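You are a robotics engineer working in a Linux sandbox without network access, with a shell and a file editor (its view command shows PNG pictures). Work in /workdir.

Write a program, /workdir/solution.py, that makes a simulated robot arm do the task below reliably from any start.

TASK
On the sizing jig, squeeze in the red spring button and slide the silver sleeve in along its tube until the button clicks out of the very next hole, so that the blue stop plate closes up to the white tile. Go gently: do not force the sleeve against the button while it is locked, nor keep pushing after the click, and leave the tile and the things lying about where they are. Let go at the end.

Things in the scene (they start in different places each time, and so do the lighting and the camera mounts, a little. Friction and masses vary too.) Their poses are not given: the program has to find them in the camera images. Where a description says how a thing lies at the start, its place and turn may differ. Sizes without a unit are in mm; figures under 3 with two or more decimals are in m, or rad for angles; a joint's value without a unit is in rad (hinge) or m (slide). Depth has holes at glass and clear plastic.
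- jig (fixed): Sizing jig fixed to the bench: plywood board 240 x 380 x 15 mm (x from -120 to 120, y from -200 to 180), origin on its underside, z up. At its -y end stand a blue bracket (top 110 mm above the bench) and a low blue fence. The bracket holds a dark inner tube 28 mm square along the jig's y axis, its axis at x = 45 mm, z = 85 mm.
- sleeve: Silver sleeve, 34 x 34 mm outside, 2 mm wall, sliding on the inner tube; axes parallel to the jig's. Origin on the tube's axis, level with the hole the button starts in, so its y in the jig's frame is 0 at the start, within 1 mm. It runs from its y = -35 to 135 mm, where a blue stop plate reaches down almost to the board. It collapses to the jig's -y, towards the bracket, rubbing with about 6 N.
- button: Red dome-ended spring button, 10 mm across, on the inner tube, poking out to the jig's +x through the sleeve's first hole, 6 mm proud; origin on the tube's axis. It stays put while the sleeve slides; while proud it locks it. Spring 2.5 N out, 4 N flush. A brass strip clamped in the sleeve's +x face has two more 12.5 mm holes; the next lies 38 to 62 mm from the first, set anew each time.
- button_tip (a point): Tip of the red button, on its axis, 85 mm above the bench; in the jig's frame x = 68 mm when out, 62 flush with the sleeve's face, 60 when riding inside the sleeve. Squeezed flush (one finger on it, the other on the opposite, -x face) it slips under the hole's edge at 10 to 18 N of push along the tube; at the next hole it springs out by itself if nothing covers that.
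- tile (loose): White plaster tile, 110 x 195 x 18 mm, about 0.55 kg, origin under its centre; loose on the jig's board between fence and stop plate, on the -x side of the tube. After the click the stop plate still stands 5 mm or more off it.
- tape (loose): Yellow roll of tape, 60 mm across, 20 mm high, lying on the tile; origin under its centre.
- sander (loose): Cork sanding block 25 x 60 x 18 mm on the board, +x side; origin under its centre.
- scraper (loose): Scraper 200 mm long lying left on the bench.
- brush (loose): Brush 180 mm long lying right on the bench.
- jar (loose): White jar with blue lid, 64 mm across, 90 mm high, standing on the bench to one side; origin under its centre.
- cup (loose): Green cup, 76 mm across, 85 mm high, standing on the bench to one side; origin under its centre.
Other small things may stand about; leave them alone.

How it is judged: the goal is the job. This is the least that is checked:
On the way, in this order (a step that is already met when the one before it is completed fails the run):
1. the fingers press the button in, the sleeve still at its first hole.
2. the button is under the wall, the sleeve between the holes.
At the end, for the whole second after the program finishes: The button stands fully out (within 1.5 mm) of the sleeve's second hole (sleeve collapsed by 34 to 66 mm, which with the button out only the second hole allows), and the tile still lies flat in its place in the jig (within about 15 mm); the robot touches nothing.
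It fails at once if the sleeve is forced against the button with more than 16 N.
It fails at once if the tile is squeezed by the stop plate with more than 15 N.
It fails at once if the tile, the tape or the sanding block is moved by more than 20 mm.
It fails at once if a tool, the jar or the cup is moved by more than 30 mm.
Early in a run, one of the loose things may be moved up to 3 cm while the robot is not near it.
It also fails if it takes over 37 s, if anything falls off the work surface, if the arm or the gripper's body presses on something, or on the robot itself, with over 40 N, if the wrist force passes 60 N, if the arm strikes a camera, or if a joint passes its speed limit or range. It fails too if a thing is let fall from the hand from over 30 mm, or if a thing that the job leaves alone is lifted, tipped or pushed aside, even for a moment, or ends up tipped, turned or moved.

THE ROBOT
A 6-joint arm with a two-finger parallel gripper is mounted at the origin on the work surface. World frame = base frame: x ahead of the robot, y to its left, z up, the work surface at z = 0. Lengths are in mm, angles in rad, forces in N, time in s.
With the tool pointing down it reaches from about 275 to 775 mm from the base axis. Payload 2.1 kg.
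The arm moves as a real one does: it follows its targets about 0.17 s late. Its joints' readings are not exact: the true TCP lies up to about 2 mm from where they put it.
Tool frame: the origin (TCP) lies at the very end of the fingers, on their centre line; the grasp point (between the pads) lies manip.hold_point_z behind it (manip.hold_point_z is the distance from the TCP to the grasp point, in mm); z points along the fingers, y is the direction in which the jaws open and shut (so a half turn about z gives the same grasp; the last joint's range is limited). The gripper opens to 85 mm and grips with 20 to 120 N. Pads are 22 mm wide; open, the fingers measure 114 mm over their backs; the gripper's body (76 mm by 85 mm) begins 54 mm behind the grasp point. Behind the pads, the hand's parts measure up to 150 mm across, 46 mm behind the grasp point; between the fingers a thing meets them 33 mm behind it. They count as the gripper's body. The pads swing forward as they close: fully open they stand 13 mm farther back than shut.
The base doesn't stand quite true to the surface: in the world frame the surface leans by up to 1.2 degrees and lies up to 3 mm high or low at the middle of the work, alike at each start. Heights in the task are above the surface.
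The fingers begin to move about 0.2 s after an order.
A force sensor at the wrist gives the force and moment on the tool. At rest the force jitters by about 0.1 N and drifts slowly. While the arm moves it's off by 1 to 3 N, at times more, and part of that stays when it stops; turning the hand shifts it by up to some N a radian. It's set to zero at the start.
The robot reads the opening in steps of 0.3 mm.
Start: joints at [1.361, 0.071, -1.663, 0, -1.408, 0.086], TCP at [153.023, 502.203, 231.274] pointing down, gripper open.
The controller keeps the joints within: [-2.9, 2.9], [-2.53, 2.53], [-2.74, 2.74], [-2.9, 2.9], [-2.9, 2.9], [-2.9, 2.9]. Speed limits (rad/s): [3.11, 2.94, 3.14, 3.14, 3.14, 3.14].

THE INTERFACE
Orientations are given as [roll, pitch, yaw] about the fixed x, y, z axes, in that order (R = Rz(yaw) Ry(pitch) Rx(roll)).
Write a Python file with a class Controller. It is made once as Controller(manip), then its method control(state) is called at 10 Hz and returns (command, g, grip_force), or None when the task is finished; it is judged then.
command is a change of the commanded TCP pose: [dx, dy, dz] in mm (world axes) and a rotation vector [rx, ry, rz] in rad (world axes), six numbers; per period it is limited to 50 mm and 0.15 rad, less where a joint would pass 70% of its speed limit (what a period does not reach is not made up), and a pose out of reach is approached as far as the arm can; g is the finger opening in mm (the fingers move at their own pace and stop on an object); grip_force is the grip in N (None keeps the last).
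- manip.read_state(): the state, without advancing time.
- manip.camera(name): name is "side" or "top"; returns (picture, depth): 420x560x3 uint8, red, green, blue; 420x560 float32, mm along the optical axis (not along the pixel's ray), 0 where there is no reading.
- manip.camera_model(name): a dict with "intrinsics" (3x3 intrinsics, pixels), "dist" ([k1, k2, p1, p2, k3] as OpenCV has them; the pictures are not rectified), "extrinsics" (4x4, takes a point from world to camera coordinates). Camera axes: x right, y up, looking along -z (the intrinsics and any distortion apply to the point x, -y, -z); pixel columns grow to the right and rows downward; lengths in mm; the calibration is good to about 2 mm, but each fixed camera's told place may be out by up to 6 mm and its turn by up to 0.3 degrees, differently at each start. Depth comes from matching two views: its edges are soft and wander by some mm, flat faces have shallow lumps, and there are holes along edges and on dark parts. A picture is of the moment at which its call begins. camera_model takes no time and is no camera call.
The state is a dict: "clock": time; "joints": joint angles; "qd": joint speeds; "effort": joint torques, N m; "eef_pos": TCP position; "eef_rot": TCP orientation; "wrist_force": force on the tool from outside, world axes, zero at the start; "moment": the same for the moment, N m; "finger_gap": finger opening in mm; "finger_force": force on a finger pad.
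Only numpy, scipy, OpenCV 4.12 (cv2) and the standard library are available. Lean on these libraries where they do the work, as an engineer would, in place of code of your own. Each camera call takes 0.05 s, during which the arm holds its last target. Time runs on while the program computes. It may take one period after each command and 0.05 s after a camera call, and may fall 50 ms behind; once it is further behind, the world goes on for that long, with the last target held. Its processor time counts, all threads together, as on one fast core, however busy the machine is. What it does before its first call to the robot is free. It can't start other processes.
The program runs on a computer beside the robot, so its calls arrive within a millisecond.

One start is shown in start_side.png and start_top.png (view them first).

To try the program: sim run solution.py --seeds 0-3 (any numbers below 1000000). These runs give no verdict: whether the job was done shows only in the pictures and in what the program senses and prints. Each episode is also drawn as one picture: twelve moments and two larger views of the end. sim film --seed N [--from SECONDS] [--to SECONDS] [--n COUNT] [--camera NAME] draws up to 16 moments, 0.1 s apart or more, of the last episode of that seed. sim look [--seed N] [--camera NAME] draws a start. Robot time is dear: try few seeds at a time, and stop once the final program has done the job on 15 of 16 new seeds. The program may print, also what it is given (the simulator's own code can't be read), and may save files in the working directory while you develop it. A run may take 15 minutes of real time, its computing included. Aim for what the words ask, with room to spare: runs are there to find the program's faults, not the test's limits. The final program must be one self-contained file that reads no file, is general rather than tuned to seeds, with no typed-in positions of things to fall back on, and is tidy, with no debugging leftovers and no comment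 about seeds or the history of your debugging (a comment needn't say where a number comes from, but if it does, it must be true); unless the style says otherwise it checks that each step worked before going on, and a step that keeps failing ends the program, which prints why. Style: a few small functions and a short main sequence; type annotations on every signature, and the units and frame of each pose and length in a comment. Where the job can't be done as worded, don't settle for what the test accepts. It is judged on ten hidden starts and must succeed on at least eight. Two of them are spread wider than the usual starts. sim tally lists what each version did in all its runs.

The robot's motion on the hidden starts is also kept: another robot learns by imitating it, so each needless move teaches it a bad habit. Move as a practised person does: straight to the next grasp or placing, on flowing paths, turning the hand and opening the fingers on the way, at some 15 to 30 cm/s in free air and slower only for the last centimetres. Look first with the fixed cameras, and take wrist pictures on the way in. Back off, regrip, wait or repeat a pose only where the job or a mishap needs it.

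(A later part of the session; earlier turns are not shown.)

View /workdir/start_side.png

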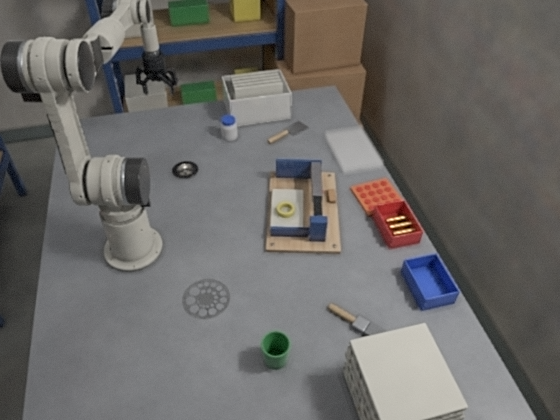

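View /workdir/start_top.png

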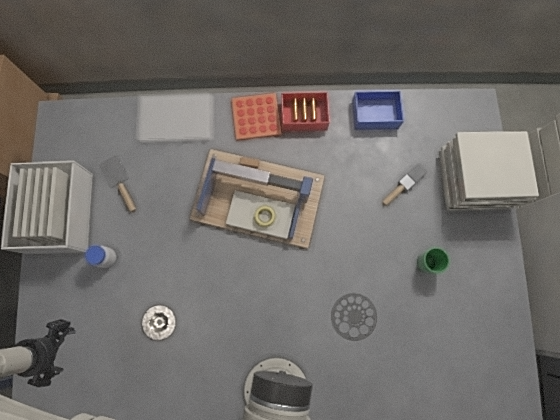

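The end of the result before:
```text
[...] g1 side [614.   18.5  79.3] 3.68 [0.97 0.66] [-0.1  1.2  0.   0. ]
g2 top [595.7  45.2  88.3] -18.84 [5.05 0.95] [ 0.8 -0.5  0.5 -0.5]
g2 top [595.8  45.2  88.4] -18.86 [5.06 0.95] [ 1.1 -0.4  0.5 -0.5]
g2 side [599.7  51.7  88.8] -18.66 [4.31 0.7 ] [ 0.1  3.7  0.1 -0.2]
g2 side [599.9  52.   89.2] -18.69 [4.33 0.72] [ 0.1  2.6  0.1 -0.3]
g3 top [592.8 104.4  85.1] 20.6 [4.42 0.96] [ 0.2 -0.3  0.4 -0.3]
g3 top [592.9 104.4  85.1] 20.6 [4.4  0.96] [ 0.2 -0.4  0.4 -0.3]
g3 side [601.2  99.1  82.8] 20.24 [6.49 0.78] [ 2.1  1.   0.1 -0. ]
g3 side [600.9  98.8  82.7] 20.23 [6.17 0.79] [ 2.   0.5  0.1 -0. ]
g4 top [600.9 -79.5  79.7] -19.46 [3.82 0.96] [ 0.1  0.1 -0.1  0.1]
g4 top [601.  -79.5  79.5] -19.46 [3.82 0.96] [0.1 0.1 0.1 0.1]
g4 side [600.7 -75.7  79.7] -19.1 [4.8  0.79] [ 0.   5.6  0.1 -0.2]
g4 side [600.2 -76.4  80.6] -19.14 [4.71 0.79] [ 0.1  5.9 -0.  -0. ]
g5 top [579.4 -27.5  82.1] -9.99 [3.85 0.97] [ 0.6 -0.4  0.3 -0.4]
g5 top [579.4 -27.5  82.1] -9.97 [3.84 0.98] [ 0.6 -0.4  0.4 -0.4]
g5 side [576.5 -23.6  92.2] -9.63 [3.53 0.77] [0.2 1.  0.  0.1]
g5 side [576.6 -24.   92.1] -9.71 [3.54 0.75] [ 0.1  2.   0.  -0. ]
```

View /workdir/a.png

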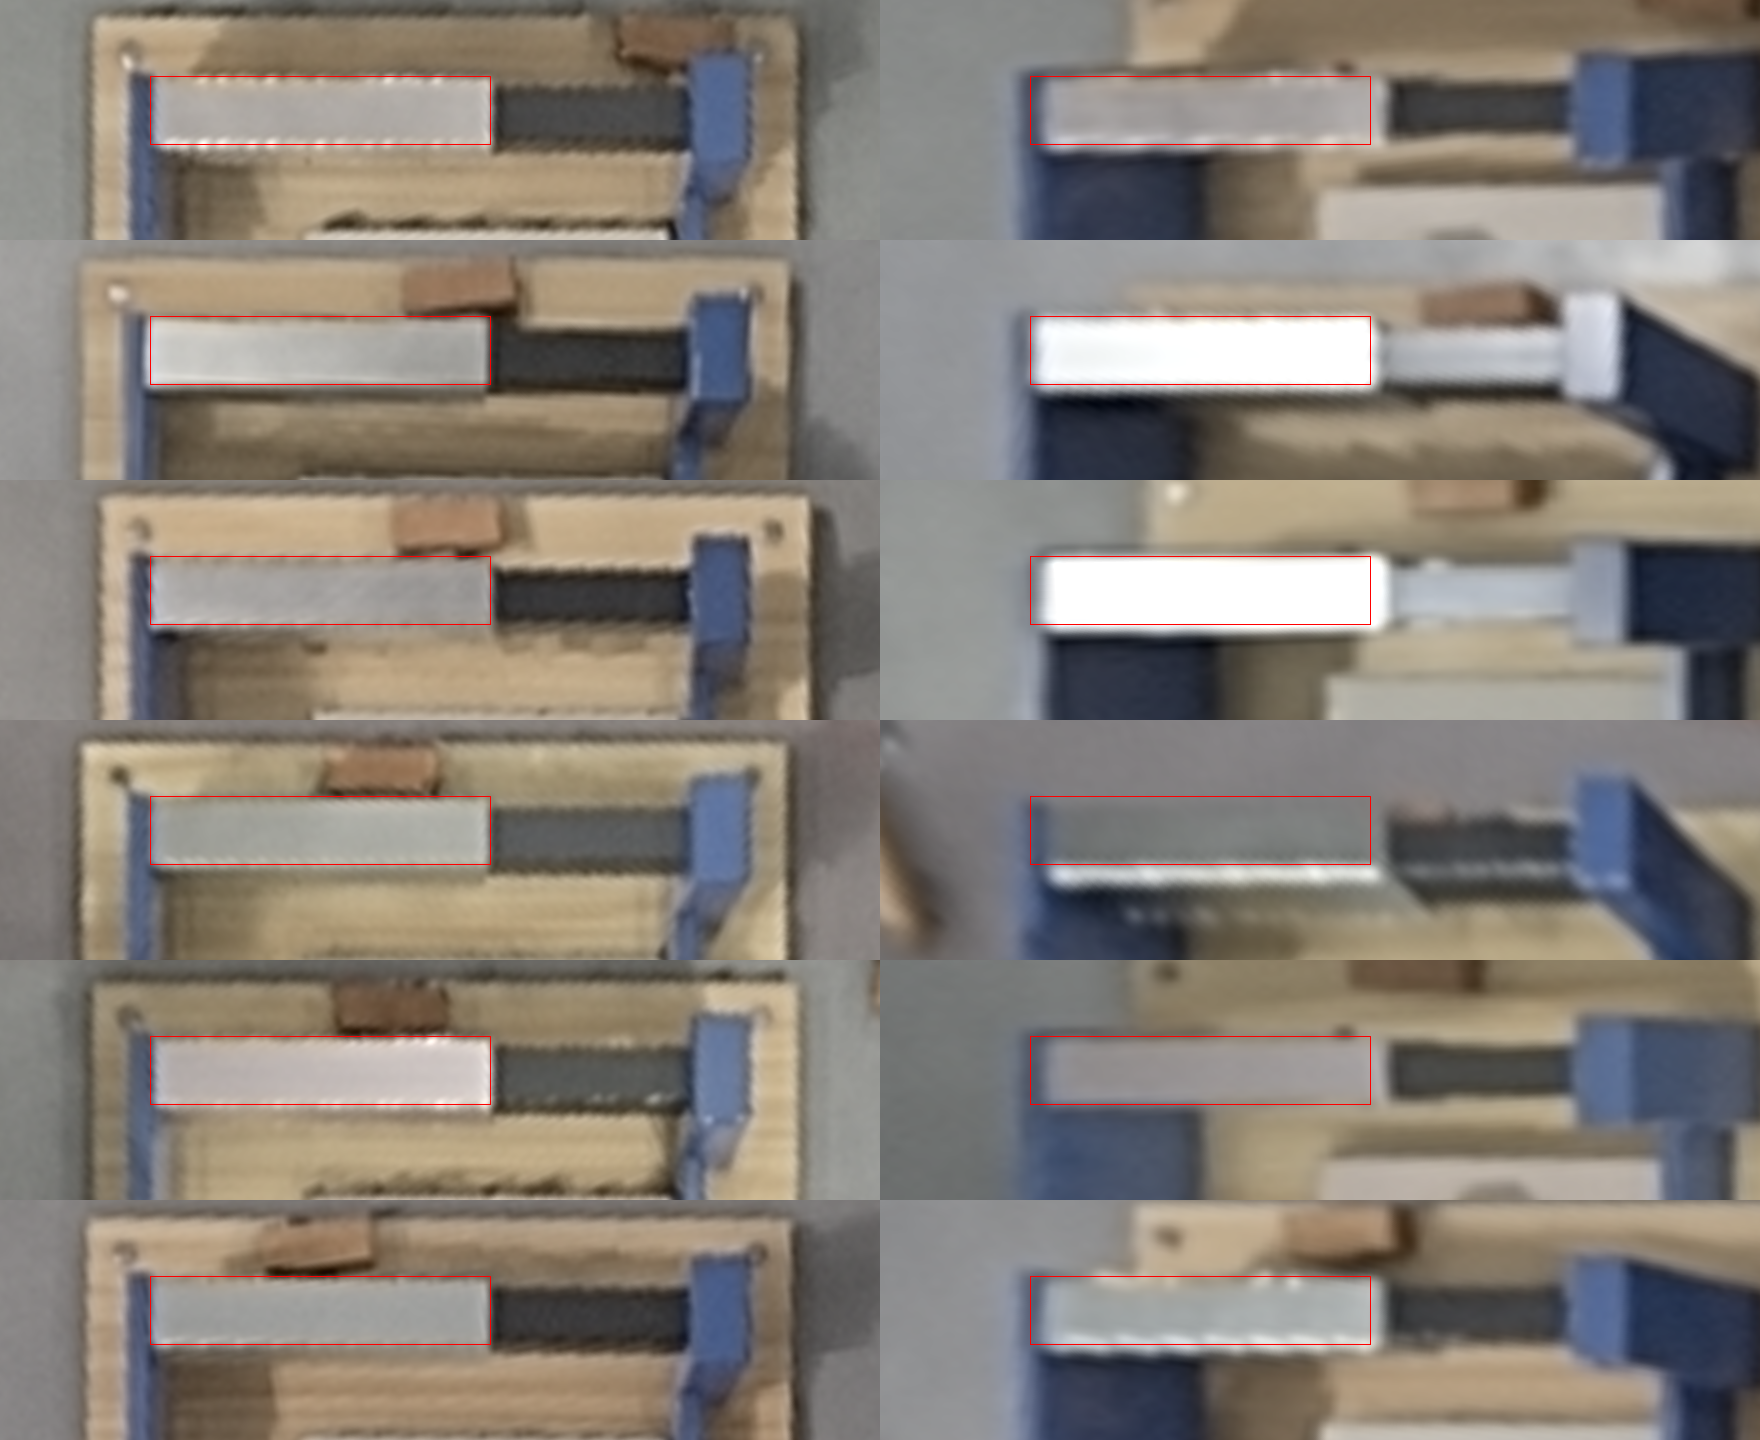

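```bash
cd /workdir; cat p.py q.py r.py | awk '/^if __name__/{s=1;next} /^(from|import|def)/{s=0} !s' | grep -v '^from [pq] ' > lib.txt
cat lib.txt > e1.py; cat >> e1.py <<'E'
np.set_printoptions(precision=2,suppress=True,linewidth=200)
class Controller:
    def __init__(s,m): s.m=m;s.g=s.run()
    def control(s,st):
        s.st=st;return next(s.g,None)
    def log(s,tag):
        st=s.st;R=s.R
        print(tag,'%.1f'%st['clock'],'cmd',(s.p-s.o)@R,'p',(st['eef_pos']-s.o)@R,'F',(st['wrist_force']-s.f0)@R,'M',(st['moment']-s.m0)@R*1000,'gap %.1f ff %.1f'%(st['finger_gap'],st['finger_force']))
    def step(s,d,g,rv=np.zeros(3)):
        s.p=s.p+d;return np.r_[d,rv],g,20
    def run(s):
        im,z=s.m.camera('top');m=s.m.camera_model('top');P=cloud(z,m);pl,_=plane(P);b=coarse(P,pl)
        po,*_=refine(im,m,b[1:],pl);R,t=frame(po,pl);s.R=R;s.o=o=R@[45,0,85]+t;s.f0=s.m0=np.zeros(3)
        s.p=p0=s.st['eef_pos'].copy();Rt=np.c_[R[:,1],R[:,0],-R[:,2]]
        rv=(Rot.from_matrix(Rt)*Rot.from_euler('xyz',s.st['eef_rot']).inv()).as_rotvec()
        goal=o+R@[0,3,-16];C=[p0,goal+[0,0,170],goal+[0,0,150],goal];N=35;pu=0
        for i in range(1,N+1):
            u=i/N;u=u*u*(3-2*u);p=(1-u)**3*C[0]+3*u*(1-u)**2*C[1]+3*u*u*(1-u)*C[2]+u**3*C[3]
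            v=min(u/.8,1);yield s.step(p-s.p,66,rv*(v-pu));pu=v
            if i>N-8:s.log('a')
        for i in range(6): yield s.step(np.zeros(3),66);s.log('w')
        s.f0=s.st['wrist_force'];s.m0=s.st['moment']
        g=66
        for i in range(42):
            g-=1;F=(s.st['wrist_force']-s.f0)@R
            yield s.step(R@[np.clip(.05*(F[0]-np.clip(F[0],-5,5)),-1,1),0,0],g);s.log('c')
        yy=0
        for i in range(170):
            F=(s.st['wrist_force']-s.f0)@R
            if F[1]>19 or (yy>30 and F[1]>12):break
            v=.3 if yy<9 else 1.5 if yy<30 else .4
            yy+=v
            yield s.step(R@[.02*F[0],-v,.02*F[2]],20);s.log('s')
        for i in range(6): yield s.step(np.zeros(3),20);s.log('h')
        for i in range(8): yield s.step(np.zeros(3),66);s.log('o')
        for i in range(8): yield s.step(np.array([0,0,10.]),66)
E
sim run e1.py --seeds 0
```

```text
seed 0: ran (22.22 s, 0.07 s of it while the program computed)
  peaks (forces smoothed over 0.04 s; joint_speed as a share of its limit): {'wrist_N': 31.76, 'joint_speed': 0.37}
  printed:
    a 2.9 cmd [-0.43  3.56 26.7 ] p [-1.8   4.98 43.62] F [ 1.34  0.4  -0.31] M [ 4.49 -7.73 -6.89] gap 66.0 ff 0.0
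    a 3.0 cmd [-0.1   3.28 16.81] p [-0.87  4.2  32.89] F [ 0.34 -1.    1.21] M [ 5.87 -8.11  2.01] gap 66.0 ff 0.0
    a 3.1 cmd [0.04 3.14 7.75] p [-0.34  3.73 22.69] F [ 0.03  0.3  -0.56] M [-1.77  1.16  2.74] gap 66.0 ff 0.0
    a 3.2 cmd [ 0.06  3.07 -0.22] p [-0.09  3.44 13.2 ] F [ 0.38 -1.    0.38] M [-3.67 16.21 -0.74] gap 66.0 ff 0.0
    a 3.3 cmd [ 0.05  3.03 -6.82] p [-0.    3.27  4.67] F [ 1.07 -0.52 -0.44] M [-3.17 10.49  1.7 ] gap 66.0 ff 0.0
    a 3.4 cmd [  0.02   3.01 -11.79] p [-0.01  3.16 -2.62] F [-0.52 -0.28  0.2 ] M [ 3.67 13.52  2.4 ] gap 66.0 ff 0.0
    a 3.5 cmd [  0.01   3.   -14.92] p [-0.03  3.1  -8.41] F [ 0.23  0.45 -0.8 ] M [ 8.41 13.63  0.69] gap 66.0 ff 0.0
    a 3.6 cmd [ -0.   3. -16.] p [ -0.05   3.05 -12.48] F [-0.27 -0.4  -1.18] M [-7.34  3.17  5.16] gap 66.0 ff 0.0
    w 3.7 cmd [ -0.   3. -16.] p [ -0.03   3.05 -14.64] F [-0.57 -0.29 -0.37] M [ 5.49  5.52 -5.85] gap 66.0 ff 0.0
    w 3.8 cmd [ -0.   3. -16.] p [  0.07   3.06 -15.32] F [-0.09 -0.13 -0.24] M [ 4.43 -5.67  2.75] gap 66.0 ff 0.0
    w 3.9 cmd [ -0.   3. -16.] p [  0.16   3.1  -15.41] F [-0.2  -0.04 -0.33] M [-2.89  5.61  3.3 ] gap 66.0 ff 0.0
    w 4.0 cmd [ -0.   3. -16.] p [  0.14   3.09 -15.52] F [-0.24  0.04 -0.17] M [-4.76 12.02  2.12] gap 66.0 ff 0.0
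    w 4.1 cmd [ -0.   3. -16.] p [  0.1    3.07 -15.62] F [-0.14 -0.09 -0.12] M [ 5.78  6.67 -1.25] gap 66.0 ff 0.0
    w 4.2 cmd [ -0.   3. -16.] p [  0.06   3.05 -15.7 ] F [ 0.02 -0.04 -0.1 ] M [ 4.01 -4.56 -9.7 ] gap 66.0 ff 0.0
    c 4.3 cmd [ -0.   3. -16.] p [  0.04   3.04 -15.75] F [-0.19  0.08 -0.31] M [-0.    8.84  6.22] gap 66.0 ff 0.0
    c 4.4 cmd [ -0.   3. -16.] p [  0.03   3.05 -15.77] F [-0.18  0.18 -0.04] M [-5.25 14.09  9.16] gap 66.0 ff 0.0
    c 4.5 cmd [ -0.   3. -16.] p [  0.02   3.04 -15.79] F [-0.25  0.36 -0.08] M [14.97 14.96  8.29] gap 65.0 ff 0.0
    c 4.6 cmd [ -0.   3. -16.] p [  0.02   3.04 -15.8 ] F [-0.21 -0.05 -0.16] M [ 4.31  2.63 19.91] gap 64.0 ff 0.0
    c 4.7 cmd [ -0.   3. -16.] p [  0.03   3.04 -15.79] F [ 0.03  0.24 -0.22] M [ 5.11 16.27 14.98] gap 63.0 ff 0.0
    c 4.8 cmd [ -0.   3. -16.] p [  0.02   3.04 -15.79] F [-0.31  0.09 -0.2 ] M [-7.6  17.13  7.79] gap 62.0 ff 0.0
    c 4.9 cmd [ -0.   3. -16.] p [  0.03   3.04 -15.79] F [-0.16 -0.05 -0.22] M [-3.07 12.32  6.48] gap 61.0 ff 0.0
    c 5.0 cmd [ -0.   3. -16.] p [  0.03   3.04 -15.79] F [-0.3   0.13 -0.2 ] M [-3.51 21.45  4.27] gap 60.0 ff 0.0
    c 5.1 cmd [ -0.   3. -16.] p [  0.02   3.04 -15.79] F [-0.43 -0.05 -0.18] M [-4.01  2.02  6.9 ] gap 59.0 ff 0.0
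    c 5.2 cmd [ -0.   3. -16.] p [  0.02   3.04 -15.8 ] F [-0.22  0.19 -0.22] M [-2.42 17.53 12.02] gap 58.0 ff 0.0
    c 5.3 cmd [ -0.   3. -16.] p [  0.02   3.05 -15.79] F [-0.02  0.12 -0.12] M [ 5.42 12.15 17.92] gap 57.0 ff 0.0
    c 5.4 cmd [ -0.   3. -16.] p [  0.02   3.04 -15.8 ] F [-0.12 -0.03 -0.11] M [-6.23 14.35  8.2 ] gap 55.9 ff 0.0
    c 5.5 cmd [ -0.   3. -16.] p [  0.02   3.04 -15.8 ] F [-0.1  -0.14 -0.16] M [ 1.33  7.67 13.66] gap 54.9 ff 0.0
    c 5.6 cmd [ -0.   3. -16.] p [  0.02   3.04 -15.79] F [-0.29  0.24  0.  ] M [ 2.21  5.35 13.39] gap 53.9 ff 0.0
    c 5.7 cmd [ -0.   3. -16.] p [  0.02   3.04 -15.79] F [-0.15  0.02  0.03] M [ 1.56  6.98 10.51] gap 52.9 ff 0.0
    c 5.8 cmd [ -0.   3. -16.] p [  0.02   3.04 -15.79] F [-0.14  0.01 -0.2 ] M [-11.12  14.51  20.19] gap 51.9 ff 0.0
    c 5.9 cmd [ -0.   3. -16.] p [  0.02   3.04 -15.8 ] F [-0.05  0.21 -0.04] M [ 0.18  4.35 10.47] gap 50.9 ff 0.0
    c 6.0 cmd [ -0.   3. -16.] p [  0.02   3.05 -15.79] F [-0.07  0.16 -0.04] M [-5.02 18.21  9.  ] gap 49.9 ff 0.0
    c 6.1 cmd [ -0.   3. -16.] p [  0.02   3.04 -15.8 ] F [-0.12  0.07 -0.06] M [2.57 7.34 8.72] gap 48.9 ff 0.0
    c 6.2 cmd [ -0.   3. -16.] p [  0.02   3.04 -15.79] F [-0.22  0.02 -0.33] M [-0.96 11.2  10.12] gap 47.9 ff 0.0
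    c 6.3 cmd [ -0.   3. -16.] p [  0.03   3.05 -15.79] F [-0.   -0.15 -0.04] M [-5.97 17.26  6.04] gap 46.9 ff 0.0
    c 6.4 cmd [ -0.   3. -16.] p [  0.02   3.04 -15.79] F [-0.17  0.02 -0.37] M [-7.16 11.82  6.16] gap 45.9 ff 0.0
    c 6.5 cmd [ -0.   3. -16.] p [  0.03   3.05 -15.79] F [-0.21  0.11 -0.29] M [-8.41  2.88 17.45] gap 44.9 ff 0.0
    c 6.6 cmd [ -0.   3. -16.] p [  0.02   3.04 -15.79] F [-0.35  0.03 -0.04] M [-2.37 12.49 11.15] gap 43.9 ff 0.0
    c 6.7 cmd [ -0.   3. -16.] p [  0.03   3.05 -15.78] F [0.12 0.11 0.02] M [1.04 7.66 9.23] gap 42.9 ff 0.0
    c 6.8 cmd [ -0.   3. -16.] p [ -0.14   3.05 -15.85] F [-1.97  0.29  1.88] M [ -0.81 402.62  -4.37] gap 41.9 ff 1.0
    c 6.9 cmd [ -0.   3. -16.] p [ -0.6    3.02 -15.9 ] F [-4.83  0.67  4.16] M [ 13.48 876.06 -30.94] gap 41.2 ff 2.2
    c 7.0 cmd [ -0.   3. -16.] p [ -1.07   2.98 -15.94] F [-7.69  0.75  6.81] M [  58.13 1438.27  -61.14] gap 40.2 ff 3.7
    c 7.1 cmd [ -0.13   3.   -16.  ] p [ -1.46   2.98 -15.93] F [-12.61   1.22  16.32] M [ 153.63 2383.88  -93.31] gap 39.2 ff 8.7
    c 7.2 cmd [ -0.51   3.   -16.  ] p [ -1.94   2.95 -15.88] F [-14.7    2.08  16.86] M [ 267.08 2683.33 -103.76] gap 38.2 ff 10.0
    c 7.3 cmd [ -1.   3. -16.] p [ -2.44   2.94 -15.79] F [-15.09   2.32  18.24] M [ 272.62 2817.84  -94.03] gap 37.2 ff 10.7
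    c 7.4 cmd [ -1.5   3.  -16. ] p [ -2.94   2.95 -15.69] F [-15.8    1.1   19.12] M [ 103.84 2890.91  -71.72] gap 36.2 ff 11.1
    c 7.5 cmd [ -2.04   3.   -16.  ] p [ -3.44   2.96 -15.59] F [-15.61   0.65  20.3 ] M [   4.04 2928.81  -59.93] gap 35.2 ff 11.5
    c 7.6 cmd [ -2.57   3.   -16.  ] p [ -3.92   2.95 -15.49] F [-15.98   0.44  20.86] M [ -51.56 2968.07  -58.62] gap 34.2 ff 11.8
    c 7.7 cmd [ -3.12   3.   -16.  ] p [ -4.09   2.96 -15.42] F [-14.27   0.54  20.79] M [ -47.87 2693.22  -98.89] gap 33.8 ff 17.8
    c 7.8 cmd [ -3.59   3.   -16.  ] p [ -4.12   2.96 -15.4 ] F [-10.41   1.18  18.19] M [ -44.76 2280.84 -101.28] gap 33.8 ff 18.0
    c 7.9 cmd [ -3.86   3.   -16.  ] p [ -4.12   2.97 -15.37] F [-7.5   1.37 16.73] M [ -38.92 1841.52 -132.78] gap 33.8 ff 18.2
    c 8.0 cmd [ -3.98   3.   -16.  ] p [ -4.11   2.96 -15.37] F [-5.37  1.08 15.07] M [  10.97 1455.82 -141.76] gap 33.8 ff 18.8
    c 8.1 cmd [ -4.   3. -16.] p [ -4.12   2.96 -15.37] F [-4.28  1.38 14.15] M [   8.79 1303.65 -128.73] gap 33.8 ff 18.7
    c 8.2 cmd [ -4.   3. -16.] p [ -4.11   2.97 -15.36] F [-3.57  1.34 14.1 ] M [  21.75 1262.35 -129.54] gap 33.8 ff 18.7
    c 8.3 cmd [ -4.   3. -16.] p [ -4.12   2.97 -15.37] F [-3.45  1.17 13.95] M [  23.03 1254.09 -132.69] gap 33.8 ff 18.7
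    c 8.4 cmd [ -4.   3. -16.] p [ -4.11   2.97 -15.36] F [-3.42  1.47 13.89] M [  20.15 1246.31 -126.48] gap 33.8 ff 18.7
    s 8.5 cmd [ -4.07   2.7  -15.72] p [ -4.12   2.96 -15.37] F [-3.5   1.48 13.54] M [  25.96 1206.4  -135.64] gap 33.8 ff 18.6
    s 8.6 cmd [ -4.14   2.4  -15.45] p [ -4.13   2.96 -15.35] F [-1.8   1.74 10.97] M [  86.52  996.35 -123.67] gap 33.8 ff 18.8
    s 8.7 cmd [ -4.18   2.1  -15.23] p [ -4.13   2.96 -15.32] F [0.   2.52 8.09] M [ 179.84  720.6  -144.7 ] gap 33.8 ff 19.1
    s 8.8 cmd [ -4.18   1.8  -15.07] p [ -4.15   2.96 -15.31] F [1.21 3.54 5.39] M [ 381.48  508.45 -171.06] gap 33.8 ff 19.3
    s 8.9 cmd [ -4.15   1.5  -14.96] p [ -4.14   2.93 -15.29] F [1.72 6.46 3.74] M [ 892.25  438.   -208.63] gap 33.8 ff 19.6
    s 9.0 cmd [ -4.12   1.2  -14.89] p [ -4.13   2.88 -15.26] F [2.15 7.58 2.07] M [1114.47  323.18 -240.98] gap 33.8 ff 19.7
    s 9.1 cmd [ -4.07   0.9  -14.85] p [ -4.14   2.79 -15.26] F [2.28 8.77 1.56] M [1294.4   292.82 -222.84] gap 33.8 ff 19.8
    s 9.2 cmd [ -4.03   0.6  -14.82] p [ -4.14   2.69 -15.26] F [2.28 9.44 0.7 ] M [1468.57  275.92 -219.31] gap 33.8 ff 19.8
    s 9.3 cmd [ -3.98   0.3  -14.8 ] p [ -4.13   2.6  -15.25] F [ 2.19 10.84  0.69] M [1649.01  300.64 -203.96] gap 33.8 ff 19.9
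    s 9.4 cmd [ -3.94   0.   -14.79] p [ -4.13   2.38 -15.26] F [ 1.54 10.67  1.24] M [1633.89  400.92 -208.14] gap 33.8 ff 20.0
    s 9.5 cmd [ -3.91  -0.3  -14.76] p [ -4.13   2.12 -15.26] F [ 1.18 10.65  0.98] M [1630.78  494.39 -225.14] gap 33.8 ff 20.0
    s 9.6 cmd [ -3.88  -0.6  -14.74] p [ -4.12   1.82 -15.26] F [ 0.79 10.82  1.71] M [1625.59  572.24 -222.62] gap 33.8 ff 20.0
    s 9.7 cmd [ -3.87  -0.9  -14.71] p [ -4.13   1.54 -15.26] F [ 0.22 10.36  1.02] M [1615.06  585.05 -222.05] gap 33.8 ff 20.0
    s 9.8 cmd [ -3.86  -1.2  -14.69] p [ -4.13   1.24 -15.26] F [ 0.75 10.6   1.05] M [1644.65  587.05 -234.53] gap 33.8 ff 19.9
    s 9.9 cmd [ -3.85  -1.5  -14.67] p [ -4.13   1.08 -15.25] F [ 1.71 11.79  0.12] M [1814.29  417.78 -232.3 ] gap 33.8 ff 19.9
    s 10.0 cmd [ -3.81  -1.8  -14.67] p [ -4.13   0.87 -15.24] F [ 1.56 12.34 -0.6 ] M [1906.38  384.7  -247.55] gap 33.8 ff 19.9
    s 10.1 cmd [ -3.78  -2.1  -14.68] p [ -4.14   0.71 -15.25] F [ 1.62 13.28 -0.31] M [2026.01  399.84 -253.68] gap 33.8 ff 20.0
    s 10.2 cmd [ -3.75  -2.4  -14.68] p [ -4.14   0.54 -15.25] F [ 1.14 12.83  0.27] M [1935.22  447.34 -267.77] gap 33.8 ff 20.0
    s 10.3 cmd [ -3.73  -2.7  -14.68] p [ -4.13   0.21 -15.26] F [ 0.75 11.93  1.11] M [1803.56  571.56 -270.17] gap 33.8 ff 20.0
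    s 10.4 cmd [ -3.71  -3.   -14.66] p [ -4.12  -0.26 -15.26] F [0.11 9.24 2.04] M [1319.28  710.51 -258.66] gap 33.8 ff 20.0
    s 10.5 cmd [ -3.71  -3.3  -14.61] p [ -4.12  -0.67 -15.27] F [-0.61 10.39  2.08] M [1519.    778.77 -244.53] gap 33.8 ff 20.0
    s 10.6 cmd [ -3.72  -3.6  -14.57] p [ -4.12  -1.01 -15.26] F [-0.43  9.44  1.89] M [1371.31  756.02 -234.71] gap 33.8 ff 19.9
    s 10.7 cmd [ -3.73  -3.9  -14.54] p [ -4.13  -1.37 -15.26] F [-0.    8.73  1.34] M [1296.73  667.44 -223.88] gap 33.8 ff 19.9
    s 10.8 cmd [ -3.73  -4.2  -14.51] p [ -4.12  -1.73 -15.25] F [0.37 8.4  0.96] M [1240.45  586.39 -218.86] gap 33.8 ff 19.8
    s 10.9 cmd [ -3.72  -4.5  -14.49] p [ -4.13  -2.11 -15.25] F [0.55 7.9  0.46] M [1100.58  529.38 -205.18] gap 33.8 ff 19.9
    s 11.0 cmd [ -3.71  -4.8  -14.48] p [ -4.13  -2.49 -15.25] F [0.33 8.01 0.77] M [1098.12  551.4  -208.59] gap 33.8 ff 19.9
    s 11.1 cmd [ -3.71  -5.1  -14.46] p [ -4.12  -2.84 -15.24] F [0.12 7.36 0.44] M [1047.02  579.5  -207.87] gap 33.8 ff 19.9
    s 11.2 cmd [ -3.7   -5.4  -14.46] p [ -4.13  -3.18 -15.24] F [0.32 7.44 0.45] M [1023.19  547.81 -204.16] gap 33.8 ff 19.9
    s 11.3 cmd [ -3.7   -5.7  -14.45] p [ -4.12  -3.51 -15.25] F [-0.09  7.24  0.11] M [1025.59  516.71 -203.61] gap 33.8 ff 19.9
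    s 11.4 cmd [ -3.7   -6.   -14.44] p [ -4.12  -3.82 -15.25] F [ 0.59  6.8  -0.37] M [ 974.49  488.47 -206.46] gap 33.8 ff 19.9
    s 11.5 cmd [ -3.69  -7.5  -14.45] p [ -4.13  -4.21 -15.25] F [ 0.71  7.36 -0.52] M [1048.21  412.8  -227.44] gap 33.8 ff 19.9
    s 11.6 cmd [ -3.67  -9.   -14.46] p [ -4.14  -5.12 -15.24] F [ 1.6   7.4  -0.46] M [1075.53  210.71 -227.03] gap 33.8 ff 20.0
    s 11.7 cmd [ -3.64 -10.5  -14.47] p [ -4.13  -6.5  -15.24] F [ 2.13  7.45 -0.42] M [1099.2   186.15 -226.98] gap 33.8 ff 20.0
    s 11.8 cmd [ -3.6  -12.   -14.48] p [ -4.13  -8.   -15.24] F [ 1.52  7.46 -0.47] M [1091.55  216.59 -224.67] gap 33.8 ff 20.0
    s 11.9 cmd [ -3.57 -13.5  -14.49] p [ -4.13  -9.5  -15.23] F [ 1.87  7.48 -0.3 ] M [1099.51  255.93 -222.07] gap 33.8 ff 20.0
    s 12.0 cmd [ -3.53 -15.   -14.5 ] p [ -4.12 -11.   -15.23] F [ 1.32  7.21 -0.76] M [1087.61  286.09 -219.09] gap 33.8 ff 20.0
    s 12.1 cmd [ -3.51 -16.5  -14.51] p [ -4.12 -12.51 -15.24] F [1.28 7.56 0.05] M [1108.54  337.7  -225.35] gap 33.8 ff 20.1
    s 12.2 cmd [ -3.48 -18.   -14.51] p [ -4.12 -14.02 -15.23] F [0.21 7.82 0.38] M [1110.17  365.62 -228.13] gap 33.8 ff 20.1
    s 12.3 cmd [ -3.48 -19.5  -14.5 ] p [ -4.11 -15.53 -15.24] F [-0.25  8.12  0.43] M [1105.58  412.08 -235.37] gap 33.8 ff 20.1
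    s 12.4 cmd [ -3.48 -21.   -14.49] p [ -4.11 -17.02 -15.23] F [-0.42  8.05  0.19] M [1115.54  402.99 -246.94] gap 33.8 ff 20.1
    s 12.5 cmd [ -3.49 -22.5  -14.49] p [ -4.1  -18.54 -15.23] F [-0.08  8.25  0.35] M [1119.88  387.49 -242.01] gap 33.8 ff 20.1
    s 12.6 cmd [ -3.49 -24.   -14.48] p [ -4.1  -20.04 -15.23] F [0.22 7.89 0.36] M [1114.59  391.92 -240.1 ] gap 33.8 ff 20.1
    s 12.7 cmd [ -3.49 -25.5  -14.48] p [ -4.09 -21.54 -15.22] F [0.25 7.86 0.48] M [1125.22  385.42 -240.95] gap 33.8 ff 20.1
    s 12.8 cmd [ -3.48 -27.   -14.47] p [ -4.09 -23.05 -15.22] F [0.45 8.03 0.16] M [1129.37  378.24 -248.9 ] gap 33.8 ff 20.1
    s 12.9 cmd [ -3.47 -27.4  -14.46] p [ -4.09 -24.51 -15.21] F [ 0.58  7.3  -0.08] M [1101.02  365.58 -223.89] gap 33.8 ff 20.1
    s 13.0 cmd [ -3.46 -27.8  -14.46] p [ -4.09 -25.46 -15.21] F [0.77 7.04 0.06] M [1086.76  362.79 -217.11] gap 33.8 ff 20.0
    s 13.1 cmd [ -3.45 -28.2  -14.46] p [ -4.09 -26.01 -15.21] F [0.35 7.48 0.57] M [1091.33  372.06 -233.51] gap 33.8 ff 20.0
    s 13.2 cmd [ -3.44 -28.6  -14.45] p [ -4.09 -26.42 -15.21] F [0.2  7.12 0.47] M [1104.52  372.7  -229.47] gap 33.8 ff 20.1
    s 13.3 cmd [ -3.43 -29.   -14.44] p [ -4.1  -26.84 -15.22] F [0.29 6.72 0.18] M [1022.74  388.76 -238.81] gap 33.8 ff 20.1
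    s 13.4 cmd [ -3.43 -29.4  -14.44] p [ -4.09 -27.25 -15.21] F [-0.05  7.31  0.5 ] M [1047.17  384.09 -241.53] gap 33.8 ff 20.1
    s 13.5 cmd [ -3.43 -29.8  -14.43] p [ -4.09 -27.67 -15.21] F [-0.17  6.95  0.41] M [1015.95  386.14 -237.  ] gap 33.8 ff 20.1
    s 13.6 cmd [ -3.43 -30.2  -14.42] p [ -4.09 -28.1  -15.22] F [-0.13  6.1   0.09] M [ 908.26  360.43 -232.97] gap 33.8 ff 20.1
    s 13.7 cmd [ -3.44 -30.6  -14.42] p [ -4.09 -28.54 -15.21] F [-0.27  6.17  0.1 ] M [ 927.64  340.35 -222.21] gap 33.8 ff 20.0
    s 13.8 cmd [ -3.44 -31.   -14.42] p [ -4.08 -28.94 -15.21] F [0.08 6.5  0.13] M [ 965.27  351.85 -223.51] gap 33.8 ff 20.0
    s 13.9 cmd [ -3.44 -31.4  -14.41] p [ -4.07 -29.32 -15.2 ] F [0.25 6.55 0.38] M [ 996.98  376.72 -230.43] gap 33.8 ff 20.0
    s 14.0 cmd [ -3.43 -31.8  -14.41] p [ -4.09 -29.69 -15.21] F [-0.05  6.93 -0.03] M [1029.89  374.37 -236.39] gap 33.8 ff 20.0
    s 14.1 cmd [ -3.43 -32.2  -14.41] p [ -4.08 -30.06 -15.21] F [-0.07  7.22 -0.08] M [1035.97  374.66 -236.67] gap 33.8 ff 20.0
    s 14.2 cmd [ -3.44 -32.6  -14.41] p [ -4.09 -30.46 -15.21] F [ 0.01  7.47 -0.09] M [1051.22  377.76 -244.57] gap 33.8 ff 20.0
    s 14.3 cmd [ -3.44 -33.   -14.41] p [ -4.08 -30.86 -15.21] F [ 0.09  7.47 -0.12] M [1066.03  372.46 -247.51] gap 33.8 ff 20.0
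    s 14.4 cmd [ -3.43 -33.4  -14.41] p [ -4.08 -31.26 -15.2 ] F [ 0.05  7.26 -0.18] M [1083.32  378.01 -247.48] gap 33.8 ff 20.0
    s 14.5 cmd [ -3.43 -33.8  -14.42] p [ -4.08 -31.66 -15.21] F [0.   7.36 0.4 ] M [1089.    377.58 -244.85] gap 33.8 ff 20.0
    s 14.6 cmd [ -3.43 -34.2  -14.41] p [ -4.08 -32.07 -15.21] F [ 0.14  7.04 -0.19] M [1080.15  378.44 -239.35] gap 33.8 ff 20.0
    s 14.7 cmd [ -3.43 -34.6  -14.41] p [ -4.08 -32.46 -15.21] F [ 0.05  6.96 -0.14] M [1053.51  378.27 -243.53] gap 33.8 ff 20.0
    s 14.8 cmd [ -3.43 -35.   -14.42] p [ -4.08 -32.87 -15.2 ] F [-0.07  7.12  0.04] M [1036.81  372.23 -256.07] gap 33.8 ff 20.0
    s 14.9 cmd [ -3.43 -35.4  -14.41] p [ -4.07 -33.27 -15.2 ] F [ 0.42  6.9  -0.29] M [1039.68  359.89 -247.29] gap 33.8 ff 20.0
    s 15.0 cmd [ -3.42 -35.8  -14.42] p [ -4.07 -33.67 -15.2 ] F [ 0.02  6.97 -0.13] M [1065.32  381.42 -255.96] gap 33.8 ff 20.0
    s 15.1 cmd [ -3.42 -36.2  -14.42] p [ -4.07 -34.07 -15.21] F [-0.3   7.26  0.25] M [1081.72  385.08 -243.15] gap 33.8 ff 20.0
    s 15.2 cmd [ -3.43 -36.6  -14.42] p [ -4.07 -34.47 -15.2 ] F [-0.18  7.38  0.52] M [1087.66  388.1  -246.54] gap 33.8 ff 20.0
    s 15.3 cmd [ -3.43 -37.   -14.41] p [ -4.07 -34.87 -15.21] F [-0.13  7.26 -0.03] M [1074.04  385.12 -243.26] gap 33.8 ff 20.0
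    s 15.4 cmd [ -3.43 -37.4  -14.41] p [ -4.07 -35.27 -15.2 ] F [0.37 7.15 0.16] M [1056.66  365.59 -245.96] gap 33.8 ff 20.0
    s 15.5 cmd [ -3.43 -37.8  -14.4 ] p [ -4.08 -35.68 -15.21] F [-0.07  6.68 -0.3 ] M [1029.97  373.51 -246.62] gap 33.8 ff 20.0
    s 15.6 cmd [ -3.43 -38.2  -14.41] p [ -4.08 -36.08 -15.2 ] F [ 0.57  7.31 -0.11] M [1036.65  362.53 -249.69] gap 33.8 ff 20.0
    s 15.7 cmd [ -3.42 -38.6  -14.41] p [ -4.08 -36.48 -15.21] F [0.49 7.24 0.01] M [1071.6   372.82 -243.33] gap 33.8 ff 20.0
    s 15.8 cmd [ -3.41 -39.   -14.41] p [ -4.07 -36.88 -15.2 ] F [ 0.12  7.41 -0.22] M [1082.3   384.59 -252.76] gap 33.8 ff 20.0
    s 15.9 cmd [ -3.4  -39.4  -14.42] p [ -4.07 -37.29 -15.2 ] F [-0.06  7.67 -0.36] M [1101.62  389.12 -243.04] gap 33.8 ff 20.0
    s 16.0 cmd [ -3.41 -39.8  -14.42] p [ -4.07 -37.69 -15.21] F [0.1  7.38 0.26] M [1089.91  399.68 -244.69] gap 33.8 ff 20.0
    s 16.1 cmd [ -3.4  -40.2  -14.42] p [ -4.06 -38.08 -15.2 ] F [-0.02  7.56 -0.13] M [1077.08  406.51 -253.51] gap 33.8 ff 20.1
    s 16.2 cmd [ -3.4  -40.6  -14.42] p [ -4.07 -38.49 -15.2 ] F [-0.02  7.29  0.  ] M [1051.43  400.03 -243.15] gap 33.8 ff 20.1
    s 16.3 cmd [ -3.4  -41.   -14.42] p [ -4.07 -38.89 -15.2 ] F [-0.29  7.11  0.4 ] M [1055.85  404.28 -257.93] gap 33.8 ff 20.1
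    s 16.4 cmd [ -3.41 -41.4  -14.41] p [ -4.07 -39.29 -15.2 ] F [-0.5   7.06  0.3 ] M [1055.26  405.32 -244.9 ] gap 33.8 ff 20.1
    s 16.5 cmd [ -3.42 -41.8  -14.41] p [ -4.07 -39.69 -15.2 ] F [-0.29  7.65  0.3 ] M [1077.5   386.55 -250.99] gap 33.8 ff 20.1
    s 16.6 cmd [ -3.43 -42.2  -14.4 ] p [ -4.07 -40.11 -15.2 ] F [-0.02  7.4  -0.1 ] M [1060.68  389.67 -250.05] gap 33.8 ff 20.0
    s 16.7 cmd [ -3.43 -42.6  -14.4 ] p [ -4.07 -40.53 -15.2 ] F [-0.07  7.23 -0.33] M [ 979.13  365.67 -243.44] gap 33.8 ff 20.0
    s 16.8 cmd [ -3.43 -43.   -14.41] p [ -4.07 -40.96 -15.2 ] F [0.25 6.83 0.03] M [ 953.81  341.33 -231.63] gap 33.8 ff 20.0
    s 16.9 cmd [ -3.42 -43.4  -14.41] p [ -4.07 -41.39 -15.2 ] F [ 0.52  6.42 -0.09] M [ 909.52  337.78 -228.08] gap 33.8 ff 20.0
    s 17.0 cmd [ -3.41 -43.8  -14.41] p [ -4.06 -41.84 -15.2 ] F [0.23 5.59 0.31] M [ 796.28  324.87 -232.68] gap 33.8 ff 20.0
    s 17.1 cmd [ -3.41 -44.2  -14.41] p [ -4.06 -42.28 -15.2 ] F [0.25 5.53 0.67] M [ 774.01  317.08 -217.18] gap 33.8 ff 20.0
    s 17.2 cmd [ -3.4  -44.6  -14.39] p [ -4.07 -42.76 -15.2 ] F [0.19 4.86 0.23] M [ 699.69  342.4  -219.79] gap 33.8 ff 20.0
    s 17.3 cmd [ -3.4  -45.   -14.39] p [ -4.05 -43.65 -15.18] F [-1.02  2.93 -1.88] M [ 388.02  460.78 -273.68] gap 33.8 ff 20.1
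    s 17.4 cmd [ -3.42 -45.4  -14.43] p [ -4.04 -44.75 -15.15] F [-1.22 -0.11 -4.6 ] M [ -35.42  493.22 -291.08] gap 33.8 ff 20.3
    s 17.5 cmd [ -3.44 -45.8  -14.52] p [ -4.06 -45.45 -15.13] F [-0.74  2.43 -7.45] M [ 432.1   405.97 -282.07] gap 33.8 ff 20.6
    s 17.6 cmd [ -3.46 -46.2  -14.67] p [ -4.05 -45.56 -15.11] F [-0.44  4.32 -9.58] M [ 775.55  412.44 -340.87] gap 33.8 ff 20.8
    s 17.7 cmd [ -3.47 -46.6  -14.86] p [ -4.05 -45.64 -15.1 ] F [ -1.13   5.66 -10.11] M [ 978.16  510.67 -357.59] gap 33.8 ff 20.9
    s 17.8 cmd [ -3.49 -47.   -15.06] p [ -4.05 -45.92 -15.13] F [-1.08  5.86 -8.06] M [ 990.38  634.17 -375.28] gap 33.8 ff 21.1
    s 17.9 cmd [ -3.51 -47.4  -15.22] p [ -4.03 -46.3  -15.13] F [-2.16  6.18 -6.35] M [ 996.76  750.93 -375.22] gap 33.8 ff 21.3
    s 18.0 cmd [ -3.55 -47.8  -15.35] p [ -4.03 -46.68 -15.15] F [-2.41  6.06 -4.49] M [ 989.52  862.16 -391.94] gap 33.8 ff 21.5
    s 18.1 cmd [ -3.6  -48.2  -15.44] p [ -4.03 -47.06 -15.15] F [-2.76  6.21 -3.47] M [ 993.3   931.53 -387.82] gap 33.8 ff 21.7
    s 18.2 cmd [ -3.66 -48.6  -15.51] p [ -4.02 -47.45 -15.15] F [-2.77  5.63 -2.79] M [ 981.3   982.88 -385.77] gap 33.8 ff 21.8
    s 18.3 cmd [ -3.71 -49.   -15.56] p [ -4.03 -47.84 -15.16] F [-2.53  6.03 -2.04] M [ 968.2   988.35 -387.03] gap 33.8 ff 21.9
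    s 18.4 cmd [ -3.76 -49.4  -15.6 ] p [ -4.02 -48.2  -15.16] F [-2.82  6.93 -1.56] M [1135.31 1030.05 -397.05] gap 33.8 ff 22.0
    s 18.5 cmd [ -3.82 -49.8  -15.64] p [ -4.02 -48.29 -15.16] F [-2.39  8.59 -1.45] M [1411.5  1047.7  -388.64] gap 33.8 ff 22.0
    s 18.6 cmd [ -3.87 -50.2  -15.66] p [ -4.02 -48.34 -15.15] F [-2.22 10.45 -2.04] M [1665.78 1058.82 -392.71] gap 33.8 ff 22.1
    s 18.7 cmd [ -3.91 -50.6  -15.7 ] p [ -4.02 -48.4  -15.16] F [-1.99 12.26 -1.61] M [1936.8  1062.87 -385.23] gap 33.8 ff 22.1
    h 18.8 cmd [ -3.91 -50.6  -15.7 ] p [ -4.02 -48.44 -15.16] F [-1.53 13.69 -1.76] M [2175.83 1074.51 -389.82] gap 33.8 ff 22.2
    h 18.9 cmd [ -3.91 -50.6  -15.7 ] p [ -4.02 -48.46 -15.16] F [-1.49 14.07 -1.75] M [2249.09 1059.22 -398.39] gap 33.8 ff 22.2
    h 19.0 cmd [ -3.91 -50.6  -15.7 ] p [ -4.02 -48.47 -15.16] F [-1.27 14.07 -1.9 ] M [2244.72 1062.2  -403.29] gap 33.8 ff 22.3
    h 19.1 cmd [ -3.91 -50.6  -15.7 ] p [ -4.02 -48.47 -15.15] F [-1.19 14.04 -1.65] M [2259.28 1059.36 -402.84] gap 33.8 ff 22.3
    h 19.2 cmd [ -3.91 -50.6  -15.7 ] p [ -4.02 -48.47 -15.16] F [-1.18 14.15 -1.54] M [2244.75 1055.2  -409.14] gap 33.8 ff 22.3
    h 19.3 cmd [ -3.91 -50.6  -15.7 ] p [ -4.02 -48.47 -15.16] F [-1.38 14.4  -1.87] M [2252.54 1064.1  -405.  ] gap 33.8 ff 22.3
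    o 19.4 cmd [ -3.91 -50.6  -15.7 ] p [ -4.01 -48.46 -15.15] F [-1.35 14.28 -1.68] M [2251.34 1063.52 -408.88] gap 33.8 ff 22.3
    o 19.5 cmd [ -3.91 -50.6  -15.7 ] p [ -4.02 -48.47 -15.16] F [-1.06 14.05 -1.76] M [2250.5  1060.92 -407.73] gap 33.8 ff 22.3
    o 19.6 cmd [ -3.91 -50.6  -15.7 ] p [ -3.35 -50.47 -14.86] F [0.   0.8  0.07] M [16.04  9.95  8.6 ] gap 46.9 ff 0.0
    o 19.7 cmd [ -3.91 -50.6  -15.7 ] p [ -3.32 -50.98 -14.9 ] F [-0.18  0.36  0.33] M [4.47 5.34 9.11] gap 61.6 ff 0.0
    o 19.8 cmd [ -3.91 -50.6  -15.7 ] p [ -3.45 -51.06 -15.01] F [-0.22  0.31  0.19] M [10.96 13.55  4.48] gap 66.0 ff 0.0
    o 19.9 cmd [ -3.91 -50.6  -15.7 ] p [ -3.51 -51.08 -15.07] F [0.05 0.37 0.35] M [ 6.65 11.98 -0.65] gap 66.0 ff 0.0
    o 20.0 cmd [ -3.91 -50.6  -15.7 ] p [ -3.58 -51.03 -15.12] F [-0.19  0.45  0.38] M [12.72  5.04  2.72] gap 66.0 ff 0.0
    o 20.1 cmd [ -3.91 -50.6  -15.7 ] p [ -3.62 -50.96 -15.14] F [-0.2   0.4   0.32] M [ 9.14 21.33  4.75] gap 66.0 ff 0.0
seed 0 drawn, picture: /workdir/pics/film_7_0.png
1 run
```

View /workdir/pics/film_7_0.png

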